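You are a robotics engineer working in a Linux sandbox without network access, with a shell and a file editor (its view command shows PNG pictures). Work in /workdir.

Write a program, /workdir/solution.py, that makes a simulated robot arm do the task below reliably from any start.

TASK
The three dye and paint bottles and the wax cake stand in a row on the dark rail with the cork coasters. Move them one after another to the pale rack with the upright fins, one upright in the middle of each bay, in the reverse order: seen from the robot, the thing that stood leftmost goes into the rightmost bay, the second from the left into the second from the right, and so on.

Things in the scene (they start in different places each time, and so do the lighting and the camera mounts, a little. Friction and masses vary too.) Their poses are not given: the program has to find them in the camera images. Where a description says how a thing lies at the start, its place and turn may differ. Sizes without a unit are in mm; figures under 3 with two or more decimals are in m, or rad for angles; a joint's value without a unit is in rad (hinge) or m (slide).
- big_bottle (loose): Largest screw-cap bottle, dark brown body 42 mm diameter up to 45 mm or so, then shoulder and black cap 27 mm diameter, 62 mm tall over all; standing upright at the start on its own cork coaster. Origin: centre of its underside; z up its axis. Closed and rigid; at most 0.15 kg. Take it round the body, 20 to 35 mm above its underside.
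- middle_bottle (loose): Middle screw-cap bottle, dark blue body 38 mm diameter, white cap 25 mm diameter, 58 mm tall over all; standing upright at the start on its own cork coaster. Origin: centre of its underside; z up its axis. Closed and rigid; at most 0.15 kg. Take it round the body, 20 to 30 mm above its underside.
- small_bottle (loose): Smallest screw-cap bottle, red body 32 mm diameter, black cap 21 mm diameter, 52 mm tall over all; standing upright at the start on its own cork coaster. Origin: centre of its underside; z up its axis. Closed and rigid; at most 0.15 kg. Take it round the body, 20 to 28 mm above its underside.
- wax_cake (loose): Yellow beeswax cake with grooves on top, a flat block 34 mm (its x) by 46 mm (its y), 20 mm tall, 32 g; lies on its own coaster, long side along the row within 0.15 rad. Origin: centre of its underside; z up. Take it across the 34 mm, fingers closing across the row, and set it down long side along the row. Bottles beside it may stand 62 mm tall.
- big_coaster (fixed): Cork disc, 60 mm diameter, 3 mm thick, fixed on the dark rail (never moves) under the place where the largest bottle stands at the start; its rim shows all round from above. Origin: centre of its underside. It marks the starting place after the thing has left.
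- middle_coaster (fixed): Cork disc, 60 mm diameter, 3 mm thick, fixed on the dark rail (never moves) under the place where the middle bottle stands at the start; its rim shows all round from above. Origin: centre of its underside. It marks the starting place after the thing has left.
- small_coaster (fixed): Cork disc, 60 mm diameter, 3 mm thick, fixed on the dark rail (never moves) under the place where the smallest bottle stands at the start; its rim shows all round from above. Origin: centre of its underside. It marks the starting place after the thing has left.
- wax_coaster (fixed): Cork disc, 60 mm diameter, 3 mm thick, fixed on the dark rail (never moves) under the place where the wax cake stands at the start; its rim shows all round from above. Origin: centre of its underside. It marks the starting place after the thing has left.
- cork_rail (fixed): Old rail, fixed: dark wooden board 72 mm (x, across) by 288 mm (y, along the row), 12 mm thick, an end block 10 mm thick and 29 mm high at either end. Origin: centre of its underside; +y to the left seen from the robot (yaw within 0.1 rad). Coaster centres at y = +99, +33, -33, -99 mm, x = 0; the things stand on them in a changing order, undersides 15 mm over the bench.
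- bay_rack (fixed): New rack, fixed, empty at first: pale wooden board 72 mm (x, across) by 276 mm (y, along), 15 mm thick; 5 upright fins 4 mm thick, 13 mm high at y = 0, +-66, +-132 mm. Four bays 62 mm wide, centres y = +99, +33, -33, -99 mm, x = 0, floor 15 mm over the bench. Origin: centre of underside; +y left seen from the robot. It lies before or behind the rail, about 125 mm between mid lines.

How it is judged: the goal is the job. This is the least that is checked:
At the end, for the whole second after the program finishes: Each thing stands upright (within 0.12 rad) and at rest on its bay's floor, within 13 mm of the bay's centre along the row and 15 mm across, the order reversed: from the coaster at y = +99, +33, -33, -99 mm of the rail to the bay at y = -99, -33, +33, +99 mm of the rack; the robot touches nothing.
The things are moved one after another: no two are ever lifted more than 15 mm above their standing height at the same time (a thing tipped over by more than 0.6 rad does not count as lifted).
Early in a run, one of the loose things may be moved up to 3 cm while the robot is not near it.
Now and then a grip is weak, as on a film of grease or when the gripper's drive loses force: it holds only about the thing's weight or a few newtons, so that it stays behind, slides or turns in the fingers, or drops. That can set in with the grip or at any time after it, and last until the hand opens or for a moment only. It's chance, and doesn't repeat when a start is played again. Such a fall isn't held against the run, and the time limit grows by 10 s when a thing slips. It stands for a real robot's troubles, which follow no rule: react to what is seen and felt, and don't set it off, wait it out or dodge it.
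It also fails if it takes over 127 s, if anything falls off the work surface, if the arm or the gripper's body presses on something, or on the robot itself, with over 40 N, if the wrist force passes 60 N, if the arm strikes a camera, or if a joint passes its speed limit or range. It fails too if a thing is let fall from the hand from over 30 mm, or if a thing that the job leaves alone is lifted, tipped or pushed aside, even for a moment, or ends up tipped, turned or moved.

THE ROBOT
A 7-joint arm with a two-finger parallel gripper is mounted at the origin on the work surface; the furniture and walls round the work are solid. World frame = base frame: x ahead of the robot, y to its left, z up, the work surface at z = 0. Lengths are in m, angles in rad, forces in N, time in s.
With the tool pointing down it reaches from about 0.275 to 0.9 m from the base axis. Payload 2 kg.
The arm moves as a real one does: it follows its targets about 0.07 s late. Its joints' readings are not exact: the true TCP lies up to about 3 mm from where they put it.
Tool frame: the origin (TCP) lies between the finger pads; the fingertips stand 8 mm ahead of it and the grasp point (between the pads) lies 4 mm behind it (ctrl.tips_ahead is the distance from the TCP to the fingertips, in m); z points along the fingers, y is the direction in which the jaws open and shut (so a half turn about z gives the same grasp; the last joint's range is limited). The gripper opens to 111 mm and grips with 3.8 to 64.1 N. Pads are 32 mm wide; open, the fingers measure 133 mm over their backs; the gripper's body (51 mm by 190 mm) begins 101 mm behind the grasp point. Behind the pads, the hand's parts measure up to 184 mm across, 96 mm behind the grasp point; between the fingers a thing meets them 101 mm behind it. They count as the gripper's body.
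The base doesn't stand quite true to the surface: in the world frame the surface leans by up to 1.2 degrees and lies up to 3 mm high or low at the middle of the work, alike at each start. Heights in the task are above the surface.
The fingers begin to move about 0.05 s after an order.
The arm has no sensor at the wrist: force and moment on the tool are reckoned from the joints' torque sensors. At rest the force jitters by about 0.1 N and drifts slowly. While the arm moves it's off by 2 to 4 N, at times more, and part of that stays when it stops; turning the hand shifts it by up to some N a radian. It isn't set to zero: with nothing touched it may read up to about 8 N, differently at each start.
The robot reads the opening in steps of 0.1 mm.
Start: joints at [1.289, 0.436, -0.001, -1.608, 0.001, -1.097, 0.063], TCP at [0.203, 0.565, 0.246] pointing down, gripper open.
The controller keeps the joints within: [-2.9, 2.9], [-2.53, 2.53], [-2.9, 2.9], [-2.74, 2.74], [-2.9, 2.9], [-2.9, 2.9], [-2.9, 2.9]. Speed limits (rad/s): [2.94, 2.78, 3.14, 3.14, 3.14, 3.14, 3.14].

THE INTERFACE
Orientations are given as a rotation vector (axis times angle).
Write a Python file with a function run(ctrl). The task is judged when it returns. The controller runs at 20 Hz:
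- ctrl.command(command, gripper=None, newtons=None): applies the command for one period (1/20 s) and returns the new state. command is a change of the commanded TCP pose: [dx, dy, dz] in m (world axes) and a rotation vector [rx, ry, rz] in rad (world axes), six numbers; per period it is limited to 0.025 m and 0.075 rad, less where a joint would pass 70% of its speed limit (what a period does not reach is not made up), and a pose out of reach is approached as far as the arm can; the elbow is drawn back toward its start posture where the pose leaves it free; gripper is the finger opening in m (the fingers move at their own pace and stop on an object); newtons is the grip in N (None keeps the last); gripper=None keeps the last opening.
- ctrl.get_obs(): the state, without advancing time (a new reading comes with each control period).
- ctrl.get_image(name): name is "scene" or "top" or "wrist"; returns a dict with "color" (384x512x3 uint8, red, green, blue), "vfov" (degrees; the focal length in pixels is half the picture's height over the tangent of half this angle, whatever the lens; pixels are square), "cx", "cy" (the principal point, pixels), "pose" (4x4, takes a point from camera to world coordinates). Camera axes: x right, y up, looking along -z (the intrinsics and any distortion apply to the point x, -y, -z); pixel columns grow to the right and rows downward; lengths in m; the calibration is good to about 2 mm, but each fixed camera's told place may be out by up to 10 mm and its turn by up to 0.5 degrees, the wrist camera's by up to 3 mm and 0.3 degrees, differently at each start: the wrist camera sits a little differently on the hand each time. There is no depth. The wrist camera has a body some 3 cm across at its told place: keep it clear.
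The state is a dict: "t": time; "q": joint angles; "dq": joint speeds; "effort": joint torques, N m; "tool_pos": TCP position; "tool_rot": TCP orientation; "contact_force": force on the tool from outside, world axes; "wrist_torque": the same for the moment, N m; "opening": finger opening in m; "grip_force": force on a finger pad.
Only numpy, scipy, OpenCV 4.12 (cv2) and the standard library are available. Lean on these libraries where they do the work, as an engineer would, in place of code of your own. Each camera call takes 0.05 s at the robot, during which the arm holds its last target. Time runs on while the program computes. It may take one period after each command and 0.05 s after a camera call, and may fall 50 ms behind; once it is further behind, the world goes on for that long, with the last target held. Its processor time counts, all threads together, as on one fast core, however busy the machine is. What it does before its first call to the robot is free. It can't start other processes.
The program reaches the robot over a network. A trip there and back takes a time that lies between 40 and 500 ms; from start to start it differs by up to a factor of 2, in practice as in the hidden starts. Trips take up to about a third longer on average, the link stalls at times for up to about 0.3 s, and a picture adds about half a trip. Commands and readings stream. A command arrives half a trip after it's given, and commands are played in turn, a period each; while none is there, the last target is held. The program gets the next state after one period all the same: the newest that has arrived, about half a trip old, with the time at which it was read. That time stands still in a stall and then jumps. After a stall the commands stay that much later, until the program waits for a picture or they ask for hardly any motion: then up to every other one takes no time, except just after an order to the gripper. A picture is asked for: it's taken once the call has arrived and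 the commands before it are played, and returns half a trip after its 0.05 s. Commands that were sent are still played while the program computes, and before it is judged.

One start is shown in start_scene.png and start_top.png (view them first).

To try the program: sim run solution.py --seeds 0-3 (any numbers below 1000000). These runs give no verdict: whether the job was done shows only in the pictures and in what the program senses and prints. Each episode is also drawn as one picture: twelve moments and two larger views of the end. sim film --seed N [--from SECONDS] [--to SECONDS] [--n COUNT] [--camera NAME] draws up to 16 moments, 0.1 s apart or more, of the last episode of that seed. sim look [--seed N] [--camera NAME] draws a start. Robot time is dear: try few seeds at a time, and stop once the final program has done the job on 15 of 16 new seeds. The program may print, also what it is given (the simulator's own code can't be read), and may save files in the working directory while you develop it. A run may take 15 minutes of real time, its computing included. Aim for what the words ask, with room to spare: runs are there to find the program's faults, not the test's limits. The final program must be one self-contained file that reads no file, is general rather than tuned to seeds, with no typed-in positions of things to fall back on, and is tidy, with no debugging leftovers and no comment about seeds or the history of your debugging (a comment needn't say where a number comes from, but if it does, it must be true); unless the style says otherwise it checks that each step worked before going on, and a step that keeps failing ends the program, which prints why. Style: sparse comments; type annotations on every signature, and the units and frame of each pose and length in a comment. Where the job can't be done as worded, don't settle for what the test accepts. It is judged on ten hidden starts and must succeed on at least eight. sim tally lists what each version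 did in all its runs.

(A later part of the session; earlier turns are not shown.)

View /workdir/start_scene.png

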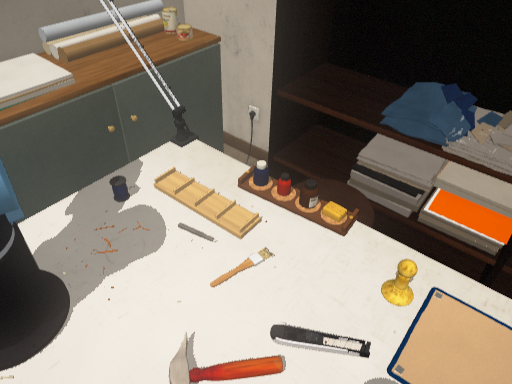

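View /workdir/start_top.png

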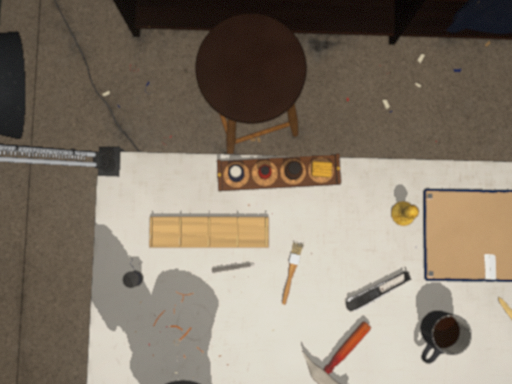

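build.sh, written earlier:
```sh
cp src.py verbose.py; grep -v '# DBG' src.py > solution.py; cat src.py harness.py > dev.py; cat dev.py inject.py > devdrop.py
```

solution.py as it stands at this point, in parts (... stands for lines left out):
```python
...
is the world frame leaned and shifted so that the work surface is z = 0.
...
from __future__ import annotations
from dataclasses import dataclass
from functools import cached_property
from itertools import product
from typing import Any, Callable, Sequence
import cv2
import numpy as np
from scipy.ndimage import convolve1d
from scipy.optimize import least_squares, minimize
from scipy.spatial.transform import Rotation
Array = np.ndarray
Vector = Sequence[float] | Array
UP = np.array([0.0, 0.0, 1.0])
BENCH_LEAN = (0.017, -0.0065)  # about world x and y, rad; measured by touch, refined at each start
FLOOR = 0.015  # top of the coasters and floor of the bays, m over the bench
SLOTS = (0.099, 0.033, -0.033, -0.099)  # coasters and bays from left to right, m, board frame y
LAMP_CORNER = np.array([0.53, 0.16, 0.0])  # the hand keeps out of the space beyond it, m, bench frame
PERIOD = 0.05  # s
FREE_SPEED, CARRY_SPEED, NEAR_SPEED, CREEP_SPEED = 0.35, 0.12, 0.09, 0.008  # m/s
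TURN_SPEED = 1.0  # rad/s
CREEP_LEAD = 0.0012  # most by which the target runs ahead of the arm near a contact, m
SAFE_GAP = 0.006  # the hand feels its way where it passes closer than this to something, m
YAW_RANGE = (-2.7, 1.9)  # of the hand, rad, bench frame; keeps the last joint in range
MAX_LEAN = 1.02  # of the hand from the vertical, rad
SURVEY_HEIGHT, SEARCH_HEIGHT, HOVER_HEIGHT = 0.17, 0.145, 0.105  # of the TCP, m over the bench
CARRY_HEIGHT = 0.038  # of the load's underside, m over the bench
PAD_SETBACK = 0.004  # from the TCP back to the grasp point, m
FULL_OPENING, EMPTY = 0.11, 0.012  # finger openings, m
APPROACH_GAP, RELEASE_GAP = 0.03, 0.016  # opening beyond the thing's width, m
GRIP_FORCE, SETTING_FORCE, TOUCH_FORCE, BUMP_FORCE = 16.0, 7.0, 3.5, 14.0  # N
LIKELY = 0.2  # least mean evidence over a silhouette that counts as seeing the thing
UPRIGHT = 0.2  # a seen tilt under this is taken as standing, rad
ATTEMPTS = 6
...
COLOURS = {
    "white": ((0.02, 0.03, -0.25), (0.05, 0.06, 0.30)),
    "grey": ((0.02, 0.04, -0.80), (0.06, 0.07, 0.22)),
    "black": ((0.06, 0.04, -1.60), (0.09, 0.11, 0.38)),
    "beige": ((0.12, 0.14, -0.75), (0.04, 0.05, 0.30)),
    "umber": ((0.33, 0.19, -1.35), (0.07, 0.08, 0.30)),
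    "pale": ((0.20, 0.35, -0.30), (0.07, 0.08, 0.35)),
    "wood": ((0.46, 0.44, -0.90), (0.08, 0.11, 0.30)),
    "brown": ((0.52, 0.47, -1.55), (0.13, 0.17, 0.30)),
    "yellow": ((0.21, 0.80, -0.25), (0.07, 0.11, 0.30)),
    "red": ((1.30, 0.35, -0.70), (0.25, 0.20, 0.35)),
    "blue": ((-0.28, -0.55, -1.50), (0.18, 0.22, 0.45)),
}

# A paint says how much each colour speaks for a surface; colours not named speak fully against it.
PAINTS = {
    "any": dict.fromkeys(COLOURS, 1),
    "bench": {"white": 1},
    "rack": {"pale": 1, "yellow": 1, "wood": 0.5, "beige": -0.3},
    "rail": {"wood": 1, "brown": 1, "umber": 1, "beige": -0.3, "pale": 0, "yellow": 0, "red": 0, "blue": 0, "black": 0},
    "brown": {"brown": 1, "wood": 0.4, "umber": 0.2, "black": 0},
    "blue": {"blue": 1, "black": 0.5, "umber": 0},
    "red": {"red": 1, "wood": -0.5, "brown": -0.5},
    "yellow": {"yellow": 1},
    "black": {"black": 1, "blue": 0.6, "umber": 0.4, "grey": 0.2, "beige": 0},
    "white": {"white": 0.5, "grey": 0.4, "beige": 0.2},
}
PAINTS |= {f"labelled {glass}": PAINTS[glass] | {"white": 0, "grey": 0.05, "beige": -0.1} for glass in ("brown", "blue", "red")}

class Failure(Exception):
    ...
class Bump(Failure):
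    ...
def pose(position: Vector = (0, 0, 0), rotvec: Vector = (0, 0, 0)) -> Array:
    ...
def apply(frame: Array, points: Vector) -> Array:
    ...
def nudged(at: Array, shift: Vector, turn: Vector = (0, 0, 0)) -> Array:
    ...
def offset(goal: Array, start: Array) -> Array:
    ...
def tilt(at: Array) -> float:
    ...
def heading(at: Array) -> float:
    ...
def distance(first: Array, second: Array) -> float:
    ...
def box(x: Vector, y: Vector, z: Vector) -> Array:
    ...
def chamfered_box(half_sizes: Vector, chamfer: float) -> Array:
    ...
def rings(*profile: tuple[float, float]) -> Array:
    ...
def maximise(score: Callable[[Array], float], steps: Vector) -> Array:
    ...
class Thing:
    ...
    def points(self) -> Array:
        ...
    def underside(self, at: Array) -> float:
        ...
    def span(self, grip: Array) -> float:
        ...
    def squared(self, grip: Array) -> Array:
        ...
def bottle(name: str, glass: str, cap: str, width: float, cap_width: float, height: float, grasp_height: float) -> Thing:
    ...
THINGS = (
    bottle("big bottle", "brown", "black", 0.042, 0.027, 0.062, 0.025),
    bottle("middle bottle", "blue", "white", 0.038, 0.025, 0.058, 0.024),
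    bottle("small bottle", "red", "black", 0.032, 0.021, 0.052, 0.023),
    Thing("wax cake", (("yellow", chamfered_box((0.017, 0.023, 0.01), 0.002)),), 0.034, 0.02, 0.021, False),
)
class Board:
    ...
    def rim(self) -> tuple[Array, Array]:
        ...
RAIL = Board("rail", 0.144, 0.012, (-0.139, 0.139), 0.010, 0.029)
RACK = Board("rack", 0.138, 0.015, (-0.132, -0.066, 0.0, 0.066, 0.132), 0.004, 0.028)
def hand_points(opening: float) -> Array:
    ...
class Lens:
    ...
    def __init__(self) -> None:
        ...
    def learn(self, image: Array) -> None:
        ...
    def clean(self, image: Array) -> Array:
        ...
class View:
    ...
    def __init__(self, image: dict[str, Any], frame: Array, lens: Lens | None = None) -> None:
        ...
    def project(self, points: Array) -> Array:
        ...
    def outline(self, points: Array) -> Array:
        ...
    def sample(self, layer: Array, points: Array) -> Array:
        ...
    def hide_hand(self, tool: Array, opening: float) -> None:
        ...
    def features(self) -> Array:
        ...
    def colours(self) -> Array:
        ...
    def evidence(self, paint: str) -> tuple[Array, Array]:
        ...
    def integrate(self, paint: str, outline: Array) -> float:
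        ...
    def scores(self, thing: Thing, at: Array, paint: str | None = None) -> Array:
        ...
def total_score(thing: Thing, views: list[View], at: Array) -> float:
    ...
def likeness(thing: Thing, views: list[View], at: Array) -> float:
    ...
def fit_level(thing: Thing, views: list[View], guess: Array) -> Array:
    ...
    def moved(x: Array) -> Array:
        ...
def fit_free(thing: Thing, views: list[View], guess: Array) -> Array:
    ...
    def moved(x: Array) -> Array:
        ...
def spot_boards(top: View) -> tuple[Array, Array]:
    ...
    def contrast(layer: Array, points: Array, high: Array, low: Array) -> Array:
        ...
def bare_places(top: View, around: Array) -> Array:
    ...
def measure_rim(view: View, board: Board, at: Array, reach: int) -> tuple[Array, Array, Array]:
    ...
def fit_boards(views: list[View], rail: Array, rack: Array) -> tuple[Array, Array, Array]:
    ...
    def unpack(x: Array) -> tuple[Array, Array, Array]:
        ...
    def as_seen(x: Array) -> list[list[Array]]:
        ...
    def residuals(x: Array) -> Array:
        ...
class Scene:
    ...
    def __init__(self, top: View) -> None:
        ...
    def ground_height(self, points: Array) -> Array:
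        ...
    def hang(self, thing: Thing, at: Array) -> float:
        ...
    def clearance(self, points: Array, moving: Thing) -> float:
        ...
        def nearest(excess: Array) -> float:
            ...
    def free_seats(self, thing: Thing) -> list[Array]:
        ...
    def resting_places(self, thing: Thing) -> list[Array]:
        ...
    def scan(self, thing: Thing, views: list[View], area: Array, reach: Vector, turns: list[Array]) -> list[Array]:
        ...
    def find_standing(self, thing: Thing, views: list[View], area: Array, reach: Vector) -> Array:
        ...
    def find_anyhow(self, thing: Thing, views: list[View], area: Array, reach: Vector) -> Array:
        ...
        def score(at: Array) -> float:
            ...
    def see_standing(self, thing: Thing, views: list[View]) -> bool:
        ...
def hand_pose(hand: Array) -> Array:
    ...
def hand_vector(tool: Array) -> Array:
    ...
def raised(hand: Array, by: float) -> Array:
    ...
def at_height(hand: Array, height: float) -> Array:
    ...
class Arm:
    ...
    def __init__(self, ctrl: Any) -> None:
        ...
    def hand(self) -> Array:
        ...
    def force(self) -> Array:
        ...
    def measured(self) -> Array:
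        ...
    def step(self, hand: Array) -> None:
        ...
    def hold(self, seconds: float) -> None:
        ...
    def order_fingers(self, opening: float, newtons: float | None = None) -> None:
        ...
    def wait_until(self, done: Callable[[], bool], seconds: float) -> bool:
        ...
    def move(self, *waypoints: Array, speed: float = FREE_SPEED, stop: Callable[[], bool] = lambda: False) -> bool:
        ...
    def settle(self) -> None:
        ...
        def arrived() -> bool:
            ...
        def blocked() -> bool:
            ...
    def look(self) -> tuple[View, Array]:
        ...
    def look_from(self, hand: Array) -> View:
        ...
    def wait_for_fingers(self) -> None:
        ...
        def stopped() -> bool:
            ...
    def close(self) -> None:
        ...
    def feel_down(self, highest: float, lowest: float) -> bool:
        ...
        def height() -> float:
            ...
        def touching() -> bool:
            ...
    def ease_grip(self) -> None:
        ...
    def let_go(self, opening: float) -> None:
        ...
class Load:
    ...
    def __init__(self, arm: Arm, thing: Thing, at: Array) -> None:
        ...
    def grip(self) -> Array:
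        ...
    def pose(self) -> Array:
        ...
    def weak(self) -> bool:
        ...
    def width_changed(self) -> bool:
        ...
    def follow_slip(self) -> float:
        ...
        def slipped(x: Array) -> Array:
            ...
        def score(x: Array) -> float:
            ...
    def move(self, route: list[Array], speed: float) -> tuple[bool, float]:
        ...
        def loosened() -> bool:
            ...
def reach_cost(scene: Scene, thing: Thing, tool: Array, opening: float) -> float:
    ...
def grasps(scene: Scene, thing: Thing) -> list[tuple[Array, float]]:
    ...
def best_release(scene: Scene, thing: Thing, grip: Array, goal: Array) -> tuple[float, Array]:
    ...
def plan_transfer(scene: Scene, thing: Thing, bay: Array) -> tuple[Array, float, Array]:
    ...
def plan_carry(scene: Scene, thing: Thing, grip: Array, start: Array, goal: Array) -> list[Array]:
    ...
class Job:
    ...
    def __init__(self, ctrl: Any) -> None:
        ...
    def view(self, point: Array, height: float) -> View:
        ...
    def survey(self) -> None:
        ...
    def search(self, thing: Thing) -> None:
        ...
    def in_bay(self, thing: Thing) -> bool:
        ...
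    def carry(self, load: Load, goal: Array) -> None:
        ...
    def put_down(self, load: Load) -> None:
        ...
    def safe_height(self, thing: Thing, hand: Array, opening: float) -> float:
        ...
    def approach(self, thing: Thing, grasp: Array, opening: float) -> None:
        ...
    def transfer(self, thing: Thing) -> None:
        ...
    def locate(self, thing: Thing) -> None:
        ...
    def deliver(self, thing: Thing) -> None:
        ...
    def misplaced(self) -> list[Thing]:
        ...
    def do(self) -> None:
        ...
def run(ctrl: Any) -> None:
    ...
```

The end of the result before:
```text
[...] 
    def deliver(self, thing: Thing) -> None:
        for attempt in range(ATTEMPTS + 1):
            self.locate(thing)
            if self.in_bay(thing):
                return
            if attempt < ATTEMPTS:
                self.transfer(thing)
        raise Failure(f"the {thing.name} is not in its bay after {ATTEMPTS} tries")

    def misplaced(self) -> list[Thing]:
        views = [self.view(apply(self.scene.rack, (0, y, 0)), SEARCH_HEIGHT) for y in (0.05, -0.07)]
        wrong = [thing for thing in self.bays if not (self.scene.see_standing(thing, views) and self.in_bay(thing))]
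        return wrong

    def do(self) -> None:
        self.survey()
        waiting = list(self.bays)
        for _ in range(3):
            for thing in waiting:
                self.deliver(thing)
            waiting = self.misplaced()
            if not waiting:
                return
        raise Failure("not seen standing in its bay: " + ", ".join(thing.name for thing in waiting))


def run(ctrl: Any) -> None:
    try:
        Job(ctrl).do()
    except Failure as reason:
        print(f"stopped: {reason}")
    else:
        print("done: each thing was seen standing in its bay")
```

```bash
cd /workdir && grep -n "DBG" src.py | cut -c1-170; cat build.sh; grep -n -A3 "wrong = " src.py
```

```bash
cd /workdir && sim tally
```

```text
468:    print('boards',(x*1000).round(1)[:14],[len(e[4]) for e in edges])  # DBG
566:        print('anyhow',best[:3,3],best[:3,2],score(best),score(flat))  # DBG
577:        print('look',thing.name,(seen[:3,3]-known[:3,3])*1000,lean,round(likeness(thing, views, seen),2))  # DBG
741:        print('down',touched,round((height()-highest)*1000,1),self.state['t'])  # DBG
802:        print('check',slip,round(likeness(self.thing, [view], tool @ slipped(slip)),2),self.arm.state['opening'],round(self.arm.state['grip_force'],1),self.arm.state[
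935:            print('survey',thing.name,apply(np.linalg.inv(rail), scene.where[thing][:3, 3])*1000,round(likeness(thing, views, scene.where[thing]),2))  # DBG
953:            print('search',thing.name,seen[:3,3],seen[:3,2],round(likeness(thing, views, seen),2),self.arm.state['t'])  # DBG
978:            print('route',len(route),route[1],route[-1])  # DBG
1035:        print('grip',hand_vector(tool),load.width,round(load.force,1),load.seen[:3,3],self.arm.state['t'])  # DBG
1065:        print('final',[((np.linalg.inv(self.bays[t])@self.scene.where[t])[:2,3]*1000).round(1).tolist() for t in self.bays])  # DBG
cp src.py verbose.py; grep -v '# DBG' src.py > solution.py; cat src.py harness.py > dev.py; cat dev.py inject.py > devdrop.py
cat dev.py injwax.py > devwax.py
1064:        wrong = [thing for thing in self.bays if not (self.scene.see_standing(thing, views) and self.in_bay(thing))]
1065-        print('final',[((np.linalg.inv(self.bays[t])@self.scene.where[t])[:2,3]*1000).round(1).tolist() for t in self.bays])  # DBG
1066-        return wrong
1067-
```

```text
version 1, probe.py: 1 runs, on seeds 0; peak wrist force 1 N, highest fall 0 mm
version 2, probe.py: 3 runs, on seeds 0,2,5; peak wrist force 3 N, highest fall 0 mm
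version 3, dev.py: 1 runs, on seeds 0; peak wrist force 22 N, highest fall 2 mm
version 4, dev.py: 3 runs, on seeds 1-3; peak wrist force 14 N, highest fall 0 mm
version 5, dev.py: 4 runs, on seeds 1,9,14,16; peak wrist force 13 N, highest fall 0 mm
version 6, dev.py: 8 runs, on seeds 9,16,19-20,23,25,28-29; peak wrist force 14 N, highest fall 0 mm
version 7, devdrop.py: 4 runs, on seeds 20,30-32; peak wrist force 61 N, highest fall 702 mm
version 8, devdrop.py: 4 runs, on seeds 20,30-32; peak wrist force 32 N, highest fall 16 mm
version 9, devdrop.py: 4 runs, on seeds 32-35; peak wrist force 18 N, highest fall 720 mm
version 10, devwax.py: 2 runs, on seeds 23,32; peak wrist force 15 N, highest fall 28 mm
The program as it stands hasn't run.
```

```bash
cd /workdir && python3 - <<'E'
s=open('src.py').read().split('\n')
i=[k for k,l in enumerate(s) if l.strip().startswith('wrong = ')][0]
s[i]=s[i].replace('wrong = ','return ')
del s[i+1:i+3]
open('src.py','w').write('\n'.join(s))
E
sh build.sh; tail -28 solution.py; python3 -m pyflakes solution.py; sim run solution.py --seeds 100-103
```

```text
                return
            if attempt < ATTEMPTS:
                self.transfer(thing)
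        raise Failure(f"the {thing.name} is not in its bay after {ATTEMPTS} tries")

    def misplaced(self) -> list[Thing]:
        views = [self.view(apply(self.scene.rack, (0, y, 0)), SEARCH_HEIGHT) for y in (0.05, -0.07)]
        return [thing for thing in self.bays if not (self.scene.see_standing(thing, views) and self.in_bay(thing))]

    def do(self) -> None:
        self.survey()
        waiting = list(self.bays)
        for _ in range(3):
            for thing in waiting:
                self.deliver(thing)
            waiting = self.misplaced()
            if not waiting:
                return
        raise Failure("not seen standing in its bay: " + ", ".join(thing.name for thing in waiting))


def run(ctrl: Any) -> None:
    try:
        Job(ctrl).do()
    except Failure as reason:
        print(f"stopped: {reason}")
    else:
        print("done: each thing was seen standing in its bay")
seed 100: ran (64.24 s, 1.97 s of it while the program computed)
  peaks (forces smoothed over 0.04 s; joint_speed as a share of its limit): {'wrist_N': 14.12, 'joint_speed': 0.28}
  printed:
    done: each thing was seen standing in its bay
seed 101: ran (67.18 s, 1.92 s of it while the program computed)
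  peaks (forces smoothed over 0.04 s; joint_speed as a share of its limit): {'wrist_N': 13.11, 'joint_speed': 0.3}
  printed:
    done: each thing was seen standing in its bay
seed 102: ran (67.68 s, 2.02 s of it while the program computed)
  peaks (forces smoothed over 0.04 s; joint_speed as a share of its limit): {'wrist_N': 12.83, 'joint_speed': 0.26}
  printed:
    done: each thing was seen standing in its bay
seed 103: ran (71.47 s, 2.55 s of it while the program computed)
  peaks (forces smoothed over 0.04 s; joint_speed as a share of its limit): {'wrist_N': 12.85, 'joint_speed': 0.28}
  printed:
    stopped: not seen standing in its bay: small bottle
seed 100 drawn, picture: /workdir/pics/film_38_100.png
seed 101 drawn, picture: /workdir/pics/film_38_101.png
seed 102 drawn, picture: /workdir/pics/film_38_102.png
seed 103 drawn, picture: /workdir/pics/film_38_103.png
4 run
```

View /workdir/pics/film_38_103.png

View /workdir/pics/film_38_100.png

```bash
cd /workdir && cat harness.py t6.py mont.py replay.py; sim run dev.py --seeds 103
```

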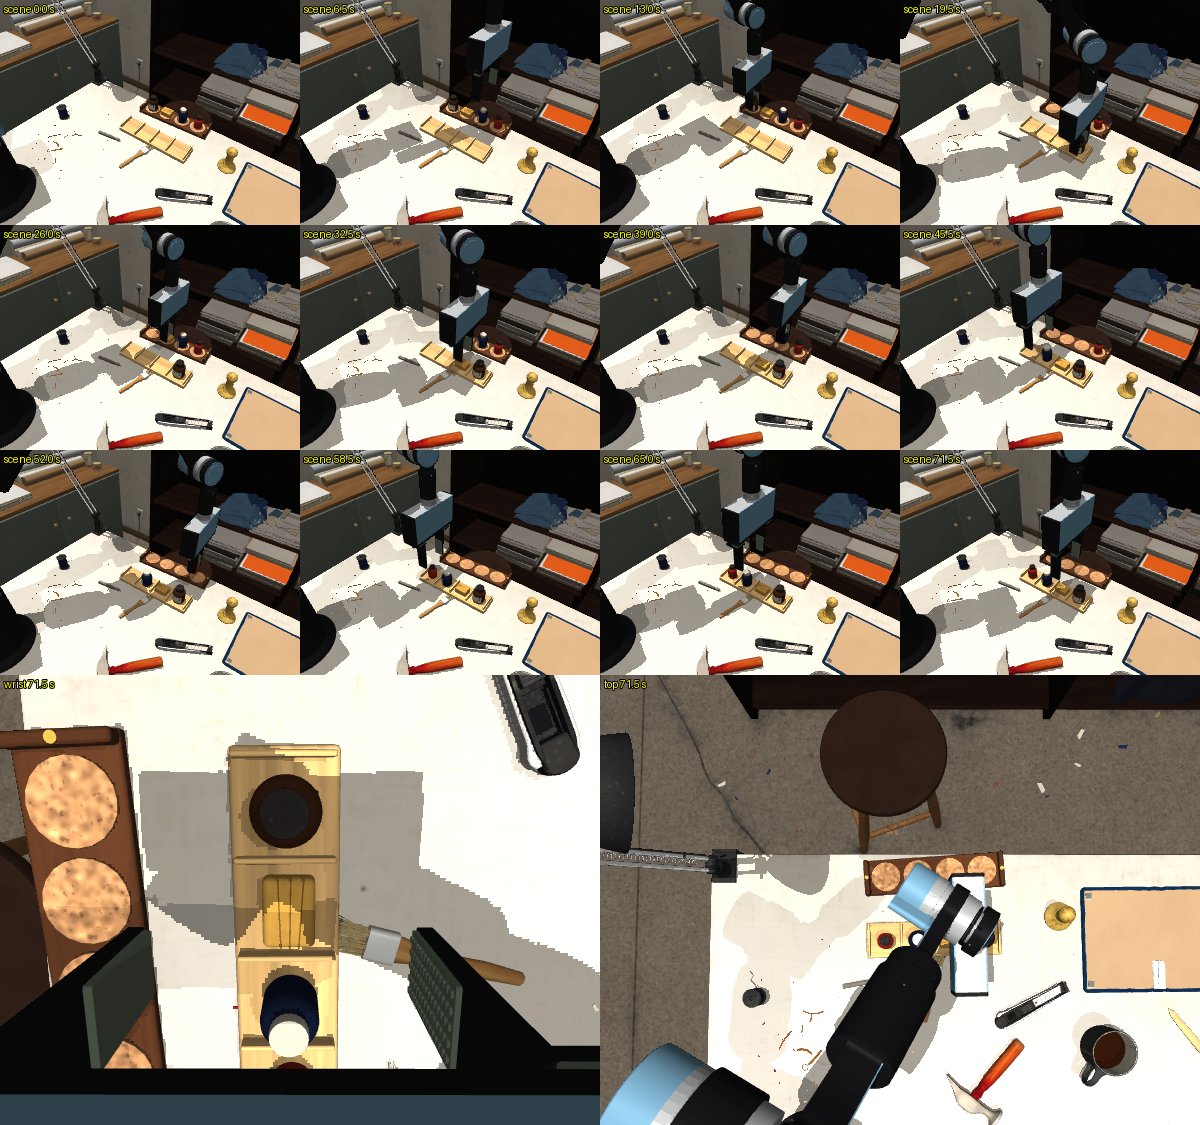

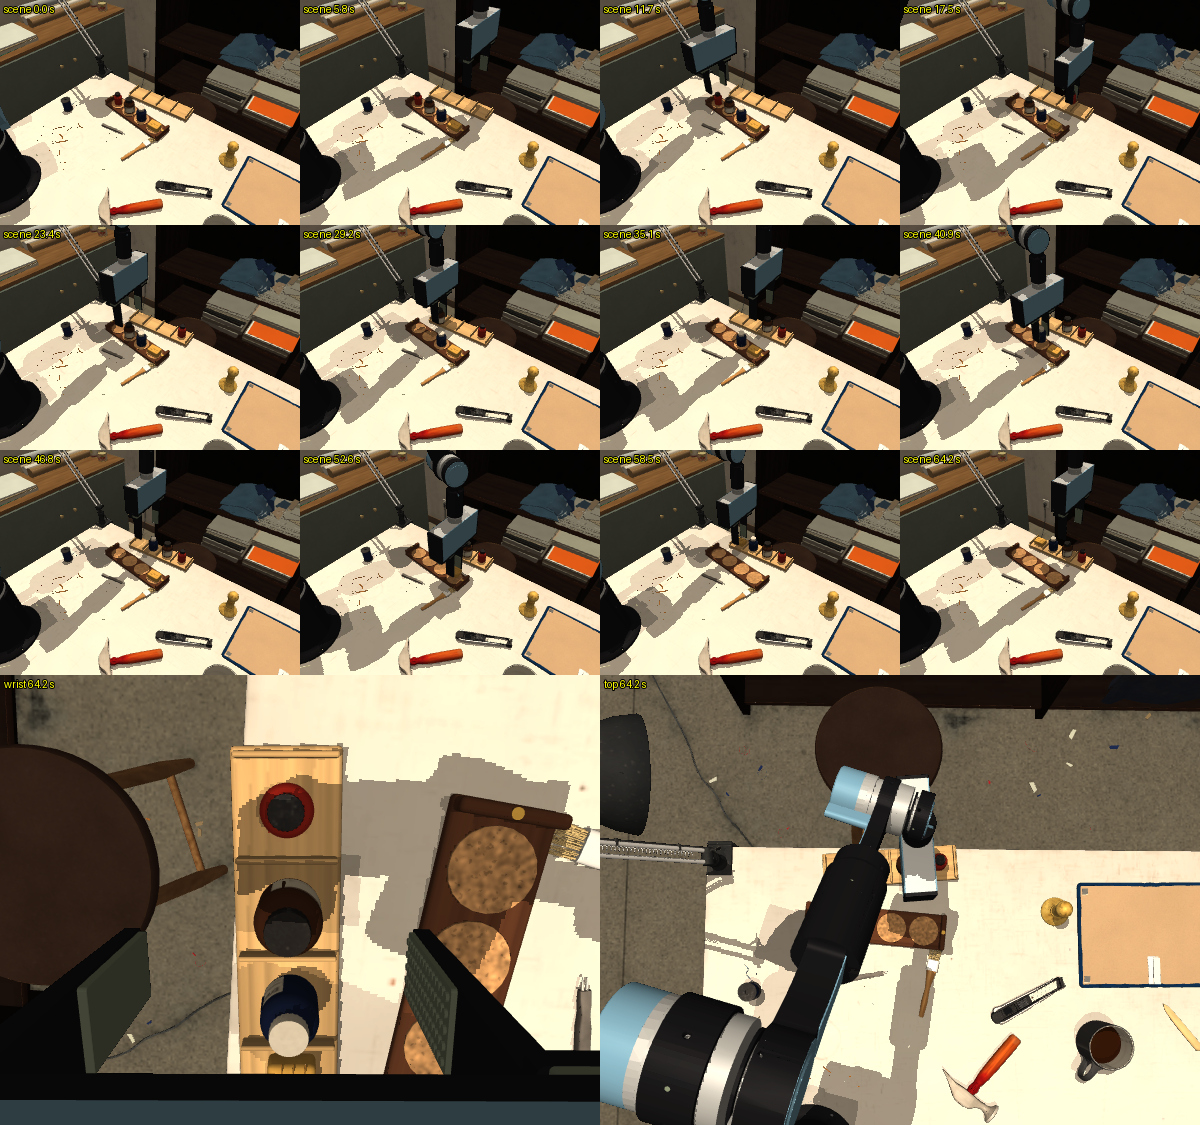

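```text


import pickle as _pk
class _Tap:
    def __init__(s,c): s.c=c;s.log=[];s.ims=[];s.tips_ahead=c.tips_ahead
    def command(s,cmd,gripper=None,newtons=None):
        o=s.c.command(cmd,gripper=gripper,newtons=newtons);s.log.append((np.array(cmd),gripper,newtons,o));return o
    def get_obs(s): return s.c.get_obs()
    def get_image(s,n):
        im=s.c.get_image(n);s.ims.append((n,im,s.c.get_obs()));return im
_run=run
def run(ctrl):
    np.set_printoptions(precision=4,suppress=True,linewidth=200)
    t=_Tap(ctrl)
    try: _run(t)
    finally:
        import zlib
        k=zlib.crc32(t.ims[0][1]['pose'].tobytes())%100000
        print('dump',k)
        _pk.dump((t.log,t.ims),open(f'd/r{k}.pkl','wb'))
from verbose import *
import pickle,time
np.set_printoptions(precision=3,suppress=True,linewidth=200)
def mk(ims,a,b):
    s=Scene(View(ims[0][1],np.eye(4)));s.rail,s.rack=a,b;return s
def load(k):
    log,ims=pickle.load(open(f'd/r{k}.pkl','rb'));ln=Lens()
    mount=np.linalg.inv(pose(ims[1][2]['tool_pos'],ims[1][2]['tool_rot']))@ims[1][1]['pose']
    def V(i,fr):
        v=View(ims[i][1],fr,ln);v.hide_hand(v.camera@np.linalg.inv(mount),ims[i][2]['opening']);return v
    b,rl,rk=fit_boards([V(i,np.eye(4)) for i in (2,3,4,5)],*spot_boards(View(ims[0][1],np.eye(4))))
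    return ims,[None,None]+[V(i,b) for i in range(2,len(ims))],mk(ims,rl,rk)
if __name__=='__main__':
  for k,th,ts in ((85724,1,(62.6,78.1)),(72074,2,(21.7,))):
    ims,V,sc=load(k)
    for t in ts:
        i=max(j for j in range(len(ims)) if ims[j][2]['t']<t+.01);vs=V[i-2:i+1];c=vs[2].camera[:3,3]+[0,.1,0]
        t0=time.time();at=sc.find_anyhow(THINGS[th],vs,pose(c),(.09,.11));print(at[:3,3],at[:3,2],likeness(THINGS[th],vs,at),time.time()-t0)
        sc.where[THINGS[th]]=at;t0=time.time()
        try: r=plan_transfer(sc,THINGS[th],sc.rack@pose((0,.033,.044)));print(hand_vector(r[0]),r[1],time.time()-t0)
        except Failure as e: print(e)
import pickle,cv2,numpy as np,sys
log,ims=pickle.load(open(f'd/r{sys.argv[1]}.pkl','rb'))
idx=[int(a) for a in sys.argv[2:]]
O=[]
for i in idx:
    b=ims[i][1]['color'][...,::-1].copy();cv2.putText(b,f"{i} t={ims[i][2]['t']:.1f}",(5,20),0,.6,(0,255,0),2);O.append(b)
while len(O)%3:O.append(O[0]*0)
cv2.imwrite('m.png',np.vstack([np.hstack(O[i:i+3]) for i in range(0,len(O),3)]))
import pickle,sys,numpy as np,importlib
import verbose as S
np.set_printoptions(precision=3,suppress=True,linewidth=200)
class Fake:
    def __init__(s,k):
        s.log,s.ims=pickle.load(open(f'd/r{k}.pkl','rb'));s.o=dict(s.ims[0][2]);s.i=0;s.o['grip_force']=16;s.T=S.pose(s.o['tool_pos'],s.o['tool_rot'])
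    def get_obs(s): return dict(s.o)
    def command(s,c,gripper=None,newtons=None):
        s.T=S.nudged(s.T,c[:3],c[3:]);s.o['tool_pos']=s.T[:3,3].copy();s.o['tool_rot']=S.Rotation.from_matrix(s.T[:3,:3]).as_rotvec();s.o['t']+=.05
        if gripper is not None and (gripper or newtons==16): s.o['opening']=gripper if gripper else s.ims[s.i][2]['opening']
        return dict(s.o)
    def get_image(s,n):
        s.i+=1;s.o['opening']=s.ims[s.i-1][2]['opening'];return s.ims[s.i-1][1]
try: S.run(Fake(sys.argv[1]))
except IndexError: print('end of log')
seed 103: ran (71.85 s, 2.9 s of it while the program computed)
  peaks (forces smoothed over 0.04 s; joint_speed as a share of its limit): {'wrist_N': 13.84, 'joint_speed': 0.3}
  printed:
    boards [    1.     17.     -6.3    -1.3   -13.8    -2.6    -0.4   -15.8    -3.8 -1467.7 -1273.1     0.     -1.8     6.6] [33, 56, 48, 68, 67, 45, 56, 38]
    survey big bottle [ 0.4023 99.7853 46.    ] 0.52
    survey middle bottle [ -0.2649 -33.5367  44.    ] 0.39
    survey small bottle [ -0.2935 -99.4542  41.    ] 0.64
    survey wax cake [-0.4734 33.166  25.    ] 0.87
    look wax cake [ 0.4071 -0.5055  0.    ] [0. 0.] 0.92
    look big bottle [-0.5583 -1.4959  0.    ] [ 0.0135 -0.0035] 0.72
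    grip [ 0.5708 -0.1409  0.036  -1.4934  0.      0.    ] 0.040626 16.0 [ 0.0007  0.0025 -0.0101] 12.7333
    check [-0.0005 -0.0201] 0.78 0.040626 16.0 13.8167
    route 4 [ 0.4411 -0.1456  0.0589 -1.5346  0.0001 -0.    ] [ 0.4481 -0.3385  0.0589 -1.5346  0.0001 -0.    ]
    check [-0.0016 -0.0279] 0.74 0.040626 16.0 17.3833
    down True -1.1 19.0333
    look big bottle [-1.9395  0.2693  0.    ] [ 0.0191 -0.0006] 0.57
    look middle bottle [-0.147  -0.4169  0.    ] [ 0.0024 -0.0105] 0.42
    look wax cake [-0.5956 -0.8224  0.    ] [0. 0.] 0.91
    grip [ 0.5755 -0.2072  0.032  -1.5608  0.      0.    ] 0.034159999999999996 15.8 [0.0001 0.0029 0.007 ] 26.1083
    check [0.0026] 0.95 0.034159999999999996 15.8 27.1833
    route 4 [ 0.4435 -0.212   0.055  -1.5346 -0.     -0.    ] [ 0.4457 -0.2732  0.055  -1.5346 -0.     -0.    ]
    check [0.0025] 0.95 0.034159999999999996 15.8 29.6
    down True -1.6 31.25
    look big bottle [0.6725 0.5551 0.    ] [-0.0108 -0.0035] 0.59
    look wax cake [-2.2519 -0.6497  0.    ] [0. 0.] 0.92
    look small bottle [-24.789  -58.9718 -15.    ] [0. 0.] 0.0
    look middle bottle [-0.5041 -0.5022  0.    ] [ 0.0204 -0.0002] 0.41
    grip [ 0.5804 -0.2733  0.035  -1.4934  0.      0.    ] 0.036966 16.0 [ 0.0005  0.003  -0.0086] 38.075
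    check [ 0.0001 -0.0089] 0.33 0.036966 16.0 39.15
    route 4 [ 0.5804 -0.2733  0.0584 -1.4934  0.      0.    ] [ 0.4433 -0.2068  0.0584 -1.5346 -0.0007  0.    ]
    check [ 0.0001 -0.0108] 0.31 0.036966 16.0 41.7417
    down True 2.7 42.7417
    look wax cake [0.5811 0.6502 0.    ] [0. 0.] 0.93
    look middle bottle [-2.4887  0.7912  0.    ] [ 0.0167 -0.0041] 0.32
    look small bottle [-0.8418 -1.0564  0.    ] [ 0.032  -0.0025] 0.66
    grip [ 0.5852 -0.3391  0.034  -1.4934  0.      0.    ] 0.03111 16.0 [ 0.0007  0.0029 -0.0071] 49.7417
    check [-0.0001 -0.0139] 0.73 0.03111 16.0 50.8417
    route 4 [ 0.5852 -0.3391  0.0569 -1.4934  0.      0.    ] [ 0.4409 -0.1407  0.0569 -1.5346  0.     -0.    ]
    check [-0.0022 -0.0394] 0.75 0.03111 16.0 54.5333
    down True -5.2 56.8833
    look middle bottle [0.6367 0.3369 0.    ] [ 0.0041 -0.0061] 0.44
    look small bottle [-2.332  -0.6181 -0.    ] [0.0339 0.0012] 0.61
    look big bottle [-0.3414 -0.4882  0.    ] [0.02   0.0152] 0.36
    look wax cake [-0.1286 -0.1916  0.    ] [0. 0.] 0.94
    look middle bottle [-0.903  -0.1462  0.    ] [0.0451 0.0153] 0.38
    look small bottle [-0.3691 -0.1413  0.    ] [ 0.1306 -0.0002] 0.04
    look middle bottle [0.8124 0.1739 0.    ] [ 0.0003 -0.0049] 0.44
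    look small bottle [0.0307 0.0442 0.    ] [0.0337 0.0004] 0.6
    look big bottle [0.139  0.1369 0.    ] [0.0232 0.0139] 0.35
    look wax cake [ 0.1801 -0.6217  0.    ] [0. 0.] 0.94
    look middle bottle [-0.7084 -0.1856  0.    ] [0.0305 0.0077] 0.37
    look small bottle [-0.3804 -0.3534  0.    ] [ 0.0874 -0.0041] 0.05
    look middle bottle [-30.4175 -56.5312 -15.    ] [0. 0.] 0.0
    look small bottle [-0.022  -0.0728  0.    ] [ 0.0376 -0.0012] 0.61
    look big bottle [-0.106  -0.0577  0.    ] [0.0283 0.018 ] 0.35
    look wax cake [0.0226 0.4008 0.    ] [0. 0.] 0.93
    look middle bottle [-0.0434  0.1954  0.    ] [0.0473 0.0142] 0.37
    look small bottle [-0.3837 -0.1487  0.    ] [ 0.1128 -0.008 ] 0.05
    stopped: not seen standing in its bay: small bottle
    dump 3707
seed 103 drawn, picture: /workdir/pics/film_39_103.png
1 run
```

```bash
cd /workdir && cat > t7.py <<'E'
from t6 import *
ims,V,sc=load(3707)
print(len(ims),[round(i[2]['t'],1) for i in ims])
th=THINGS[2]; at=sc.rack@pose((-0.002,.099,FLOOR+th.height/2))
for i in range(len(ims)-3,len(ims)):
    a=fit_level(th,[V[i]],at);print(i,V[i].scores(th,a),V[i].scores(th,a,'any'))
E
python3 t7.py; N=$(python3 -c "import pickle;print(len(pickle.load(open('d/r3707.pkl','rb'))[1]))"); python3 mont.py 3707 $((N-3)) $((N-2)) $((N-1))
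```

View /workdir/m.png

```text
boards [    1.     17.     -6.3    -1.3   -13.8    -2.6    -0.4   -15.8    -3.8 -1467.7 -1273.1     0.     -1.8     6.6] [33, 56, 48, 68, 67, 45, 56, 38]
34 [0.2, 0.7, 4.4, 5.7, 7.1, 8.2, 9.9, 12.7, 13.8, 17.4, 21.6, 23.1, 26.1, 27.2, 29.6, 33.8, 35.2, 38.1, 39.1, 41.7, 45.4, 47.0, 49.7, 50.8, 54.5, 59.4, 60.6, 61.9, 63.4, 64.8, 66.2, 67.8, 69.0, 70.2]
31 [-18.541 802.24  742.002] [ 191.947 1090.074 1188.231]
32 [-196.439  255.795  397.623] [336.291 800.901 827.952]
33 [0. 0. 0.] [0. 0. 0.]
```

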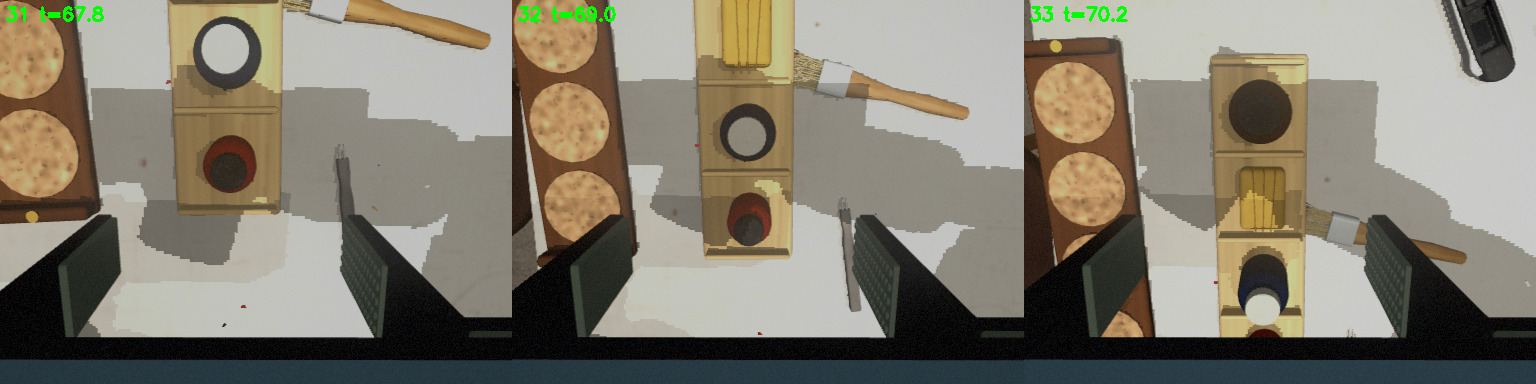

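```bash
cd /workdir && cat >> t7.py <<'E'
names=list(COLOURS)
pal={'white':(255,255,255),'grey':(128,128,128),'black':(0,0,0),'beige':(170,190,200),'umber':(60,70,90),'pale':(150,220,240),'wood':(60,120,190),'brown':(20,50,110),'yellow':(0,230,255),'red':(0,0,255),'blue':(255,0,0)}
O=[]
for i in (31,32):
    v=V[i];c=v.project(at[:3,3]).astype(int);sl=np.s_[c[1]-40:c[1]+45,c[0]-40:c[0]+40]
    lab=np.array([pal[n] for n in names],np.uint8)[v.colours.argmax(0)]
    cl=(np.clip(v.lens.clean(v.rgb),0,1)[...,::-1]*255).astype(np.uint8)
    O.append(np.hstack([cv2.resize(x[sl],None,fx=5,fy=5,interpolation=0) for x in (ims[i][1]['color'][...,::-1],cl,lab)]))
    print(i,c,v.lens.share[c[1]//4,c[0]//4])
    for dy in range(-26,8,3): print(dy,v.features[:,c[1]+dy,c[0]],ims[i][1]['color'][c[1]+dy,c[0]])
cv2.imwrite('m.png',np.vstack(O))
E
python3 t7.py
```

View /workdir/m.png

```text
boards [    1.     17.     -6.3    -1.3   -13.8    -2.6    -0.4   -15.8    -3.8 -1467.7 -1273.1     0.     -1.8     6.6] [33, 56, 48, 68, 67, 45, 56, 38]
34 [0.2, 0.7, 4.4, 5.7, 7.1, 8.2, 9.9, 12.7, 13.8, 17.4, 21.6, 23.1, 26.1, 27.2, 29.6, 33.8, 35.2, 38.1, 39.1, 41.7, 45.4, 47.0, 49.7, 50.8, 54.5, 59.4, 60.6, 61.9, 63.4, 64.8, 66.2, 67.8, 69.0, 70.2]
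31 [-18.541 802.24  742.002] [ 191.947 1090.074 1188.231]
32 [-196.439  255.795  397.623] [336.291 800.901 827.952]
33 [0. 0. 0.] [0. 0. 0.]
31 [228 165] 0.27010128
-26 [ 0.945  0.326 -1.16 ] [72 39 28]
-23 [ 1.218  0.469 -0.917] [85 38 26]
-20 [ 1.235  0.524 -0.791] [91 41 27]
-17 [ 1.237  0.379 -0.733] [94 41 27]
-14 [ 1.12   0.372 -0.866] [94 40 30]
-11 [ 0.171  0.259 -1.806] [48 37 23]
-8 [ 0.028  0.124 -1.623] [52 45 35]
-5 [ 0.094  0.187 -1.707] [44 34 23]
-2 [ 0.129  0.087 -1.599] [52 41 33]
1 [ 0.089  0.083 -1.517] [55 46 36]
4 [ 0.032  0.169 -1.668] [52 46 34]
7 [ 0.079  0.14  -1.67 ] [48 41 32]
32 [235 221] 0.17575935
-26 [ 0.641  0.334 -1.178] [69 43 30]
-23 [ 0.603  0.369 -1.142] [70 42 27]
-20 [ 0.717  0.316 -1.105] [71 38 26]
-17 [ 0.773  0.396 -1.022] [75 41 26]
-14 [ 0.804  0.345 -0.931] [79 43 27]
-11 [ 0.813  0.353 -0.894] [84 47 33]
-8 [ 0.692  0.283 -1.007] [82 44 33]
-5 [ 0.101  0.283 -1.592] [48 44 31]
-2 [ 0.076  0.196 -1.578] [47 42 32]
1 [ 0.07   0.168 -1.558] [48 43 32]
4 [ 0.095  0.142 -1.504] [50 41 32]
7 [ 0.081  0.104 -1.44 ] [52 44 36]
```

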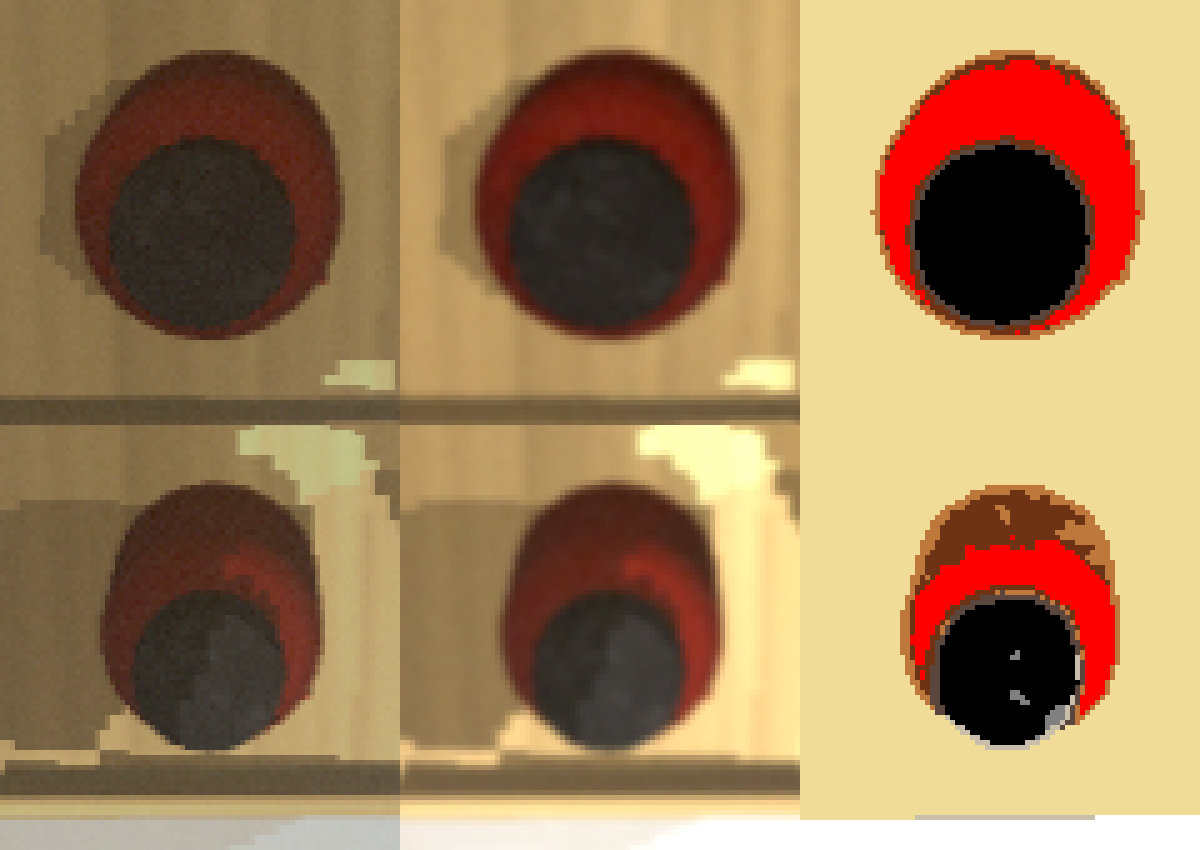

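```bash
cd /workdir && ls d | wc -l; cp verbose.py old_v.py; python3 - <<'E'
s=open('src.py').read()
s=s.replace('''    "blue": ((-0.28''','''    "maroon": ((0.74, 0.33, -1.10), (0.11, 0.08, 0.25)),
    "blue": ((-0.28''')
s=s.replace('''"rail": {"wood": 1, "brown": 1, "umber": 1, "beige"''','''"rail": {"wood": 1, "brown": 1, "umber": 1, "maroon": 1, "beige"''')
s=s.replace('''"brown": {"brown": 1, "wood": 0.4,''','''"brown": {"brown": 1, "wood": 0.4, "maroon": 0.4,''')
s=s.replace('''"red": {"red": 1, "wood"''','''"red": {"red": 1, "maroon": 0.6, "wood"''')
open('src.py','w').write(s)
E
sh build.sh; sed 's/import verbose as S/import old_v as S/' replay.py > replay_old.py
cat > cmp.sh <<'E'
k=$1
OMP_NUM_THREADS=1 timeout 200 python3 replay_old.py $k > /tmp/o_$k.txt 2>&1
OMP_NUM_THREADS=1 timeout 200 python3 replay.py $k > /tmp/n_$k.txt 2>&1
E
ls d | sed 's/r//;s/.pkl//' | xargs -P 4 -n 1 sh cmp.sh
python3 - <<'E'
import glob,re,numpy as np
for f in sorted(glob.glob('/tmp/o_*.txt')):
    out=[f[7:-4]]
    for g in (f,f.replace('/o_','/n_')):
        L=open(g).read().split('\n')
        sv=[l.split()[-1] for l in L if l.startswith('survey')]
        pos=[re.findall(r'-?\d+\.\d*',l)[:2] for l in L if l.startswith('survey small') or l.startswith('survey big')]
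        lk=lambda n:[l.split()[-1] for l in L if l.startswith('look '+n)][:7]
        print(f[7:-4],sv,pos,lk('small'),lk('big'))
E
```

```text
24
14663 ['0.48', '0.41', '0.56', '0.94'] [['0.124', '100.89'], ['-0.047', '33.534']] ['0.0', '0.64', '0.7', '0.0', '0.54'] ['0.63', '0.63', '0.69', '0.46']
14663 ['0.45', '0.41', '0.57', '0.94'] [['0.099', '100.59'], ['-0.076', '33.61']] ['0.0', '0.64', '0.7', '0.0', '0.53'] ['0.58', '0.61', '0.68', '0.45']
15016 ['0.77', '0.43', '0.63', '0.92'] [['0.139', '-32.509'], ['0.674', '100.336']] ['0.66', '0.0'] []
15016 ['0.75', '0.43', '0.63', '0.92'] [['0.139', '-32.509'], ['0.668', '100.312']] ['0.66', '0.0'] []
15391 ['0.6', '0.33', '0.62', '0.96'] [['0.374', '33.902'], ['0.477', '-32.616']] [] ['0.71']
15391 ['0.56', '0.33', '0.62', '0.96'] [['0.361', '33.899'], ['0.416', '-32.555']] [] ['0.71']
15913 ['0.62', '0.42', '0.68', '0.94'] [['-0.219', '-99.025'], ['-0.249', '100.608']] ['0.68', '0.66', '0.0'] ['0.7', '0.69', '0.0']
15913 ['0.61', '0.42', '0.68', '0.94'] [['-0.214', '-99.003'], ['-0.225', '100.565']] ['0.68', '0.66', '0.0'] ['0.68', '0.68', '0.0']
22441 ['0.74', '0.37', '0.64', '0.89'] [['-1.181', '-98.569'], ['-0.496', '101.226']] ['0.64', '0.64', '0.0', '0.6'] ['0.14', '0.52', '0.54', '0.56']
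22441 ['0.69', '0.37', '0.64', '0.89'] [['-1.181', '-98.569'], ['-0.565', '101.192']] ['0.64', '0.64', '0.0', '0.6'] ['0.23', '0.5', '0.54', '0.55']
27294 ['0.72', '0.37', '0.47', '0.92'] [['-0.617', '33.835'], ['0.603', '101.029']] ['0.7', '-0.08', '0.0', '0.0'] ['0.71', '0.71', '0.09', '0.79']
27294 ['0.7', '0.37', '0.49', '0.92'] [['-0.617', '33.835'], ['0.603', '101.029']] ['0.7', '-0.08', '0.0', '0.0'] ['0.68', '0.7', '0.09', '0.77']
27357 ['0.72', '0.44', '0.65', '0.92'] [['0.22', '33.318'], ['-0.045', '99.989']] ['0.67', '0.72', '0.0', '0.69'] ['0.81', '0.77', '0.71', '0.79', '0.71']
27357 ['0.7', '0.44', '0.65', '0.92'] [['0.268', '33.36'], ['-0.1', '99.895']] ['0.67', '0.72', '0.0', '0.68'] ['0.78', '0.75', '0.7', '0.77', '0.7']
28769 ['0.58', '0.42', '0.52', '0.93'] [['0.213', '-32.617'], ['-0.068', '-99.01']] [] ['0.45']
28769 ['0.57', '0.42', '0.52', '0.93'] [['0.213', '-32.617'], ['-0.08', '-99.009']] [] ['0.45']
3707 ['0.52', '0.39', '0.64', '0.87'] [['0.402', '99.785'], ['-0.293', '-99.454']] ['0.0', '0.66', '0.61', '0.05', '0.6', '0.05', '0.61'] ['0.72', '0.57', '0.59', '0.36', '0.35', '0.35']
3707 ['0.51', '0.39', '0.64', '0.87'] [['0.315', '99.73'], ['-0.224', '-99.524']] ['0.0', '0.66', '0.62', '0.34'] ['0.71', '0.57', '0.58', '0.36']
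69882 ['0.72', '0.42', '0.64', '0.94'] [['1.195', '-33.11'], ['1.131', '100.']] ['0.67', '0.68', '0.0', '0.65'] ['0.74', '0.72', '0.6', '0.72', '0.59']
69882 ['0.7', '0.42', '0.64', '0.94'] [['1.195', '-33.11'], ['1.131', '100.001']] ['0.67', '0.67', '0.0', '0.65'] ['0.72', '0.7', '0.59', '0.7', '0.57']
70425 ['0.59', '0.44', '0.65', '0.92'] [['3.439', '-32.556'], ['3.395', '33.254']] ['0.68', '0.76', '0.0', '0.61', '0.67', '0.0'] ['0.64', '0.64', '0.62', '0.21', '0.0']
70425 ['0.57', '0.45', '0.65', '0.92'] [['3.776', '-31.87'], ['3.428', '33.219']] ['0.64', '0.76', '0.0', '0.61', '0.68', '0.0'] ['0.63', '0.63', '0.61', '0.21', '0.0']
71453 ['0.68', '0.38', '0.55', '0.89'] [['-0.16', '99.638'], ['0.095', '-98.646']] ['0.44', '0.42', '0.59', '0.71'] ['0.7', '0.71', '0.72', '0.55']
71453 ['0.67', '0.37', '0.55', '0.89'] [['-0.16', '99.638'], ['0.056', '-98.534']] ['0.43', '0.42', '0.58', '0.71'] ['0.68', '0.68', '0.68', '0.52']
72074 ['0.54', '0.41', '0.57', '0.96'] [['-0.418', '33.899'], ['0.365', '101.199']] ['0.45', '0.65', '0.62', '0.0'] ['0.37', '0.43', '0.54', '0.63']
72074 ['0.52', '0.41', '0.58', '0.96'] [['-0.388', '33.906'], ['0.427', '101.174']] ['0.45', '0.65', '0.62', '0.0'] ['0.36', '0.42', '0.52', '0.61']
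76001 ['0.59', '0.39', '0.56', '0.88'] [['0.331', '99.641'], ['0.003', '33.136']] ['0.0', '0.55', '0.51', '0.56', '0.0', '0.23'] ['0.71', '0.58', '0.72', '0.41']
76001 ['0.58', '0.39', '0.59', '0.88'] [['0.39', '99.777'], ['-0.001', '33.183']] ['0.12', '0.55', '0.51', '0.56', '0.0', '0.22'] ['0.69', '0.57', '0.7', '0.4']
85724 ['0.72', '0.4', '0.63', '0.86'] [['-0.184', '-98.39'], ['-0.01', '34.045']] ['0.49', '0.65', '0.0'] []
85724 ['0.69', '0.4', '0.62', '0.86'] [['-0.184', '-98.39'], ['-0.012', '34.068']] ['0.49', '0.65', '0.0'] []
86356 ['0.65', '0.4', '0.58', '0.92'] [['0.097', '100.353'], ['0.108', '34.058']] ['0.69', '0.84', '0.0'] ['0.56', '0.71', '0.61']
86356 ['0.63', '0.4', '0.58', '0.92'] [['0.097', '100.353'], ['0.108', '33.969']] ['0.69', '0.84', '0.0'] ['0.55', '0.69', '0.6']
91991 ['0.59', '0.39', '0.61', '0.91'] [['0.895', '33.984'], ['1.095', '-98.567']] ['0.61', '0.58', '0.65', '0.54'] ['0.65', '0.46', '0.56', '0.7', '0.45']
91991 ['0.57', '0.39', '0.61', '0.91'] [['0.972', '33.936'], ['1.095', '-98.567']] ['0.61', '0.58', '0.65', '0.56'] ['0.62', '0.45', '0.55', '0.68', '0.45']
93833 ['0.62', '0.43', '0.66', '0.96'] [['0.523', '-32.731'], ['0.32', '33.868']] ['0.71'] []
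93833 ['0.6', '0.43', '0.67', '0.96'] [['0.464', '-32.72'], ['0.297', '33.879']] ['0.71'] []
99130 ['0.47', '0.41', '0.51', '0.88'] [['0.438', '-32.308'], ['0.567', '-98.447']] ['0.0'] ['0.55', '0.0']
99130 ['0.46', '0.41', '0.51', '0.88'] [['0.445', '-32.36'], ['0.687', '-98.37']] ['0.0'] ['0.54', '0.0']
99203 ['0.64', '0.38', '0.62', '0.94'] [['0.27', '33.742'], ['0.329', '-99.757']] ['0.0', '0.65', '0.64', '0.7'] ['0.82', '0.79', '0.67', '0.65', '0.63']
99203 ['0.62', '0.38', '0.62', '0.92'] [['0.264', '33.753'], ['0.219', '-99.887']] ['0.0', '0.65', '0.64', '0.71'] ['0.77', '0.76', '0.65', '0.63', '0.61']
p0 [] [] [] []
p0 [] [] [] []
w0 [] [] [] []
w0 [] [] [] []
w1 [] [] [] []
w1 [] [] [] []
w2 [] [] [] []
w2 [] [] [] []
```

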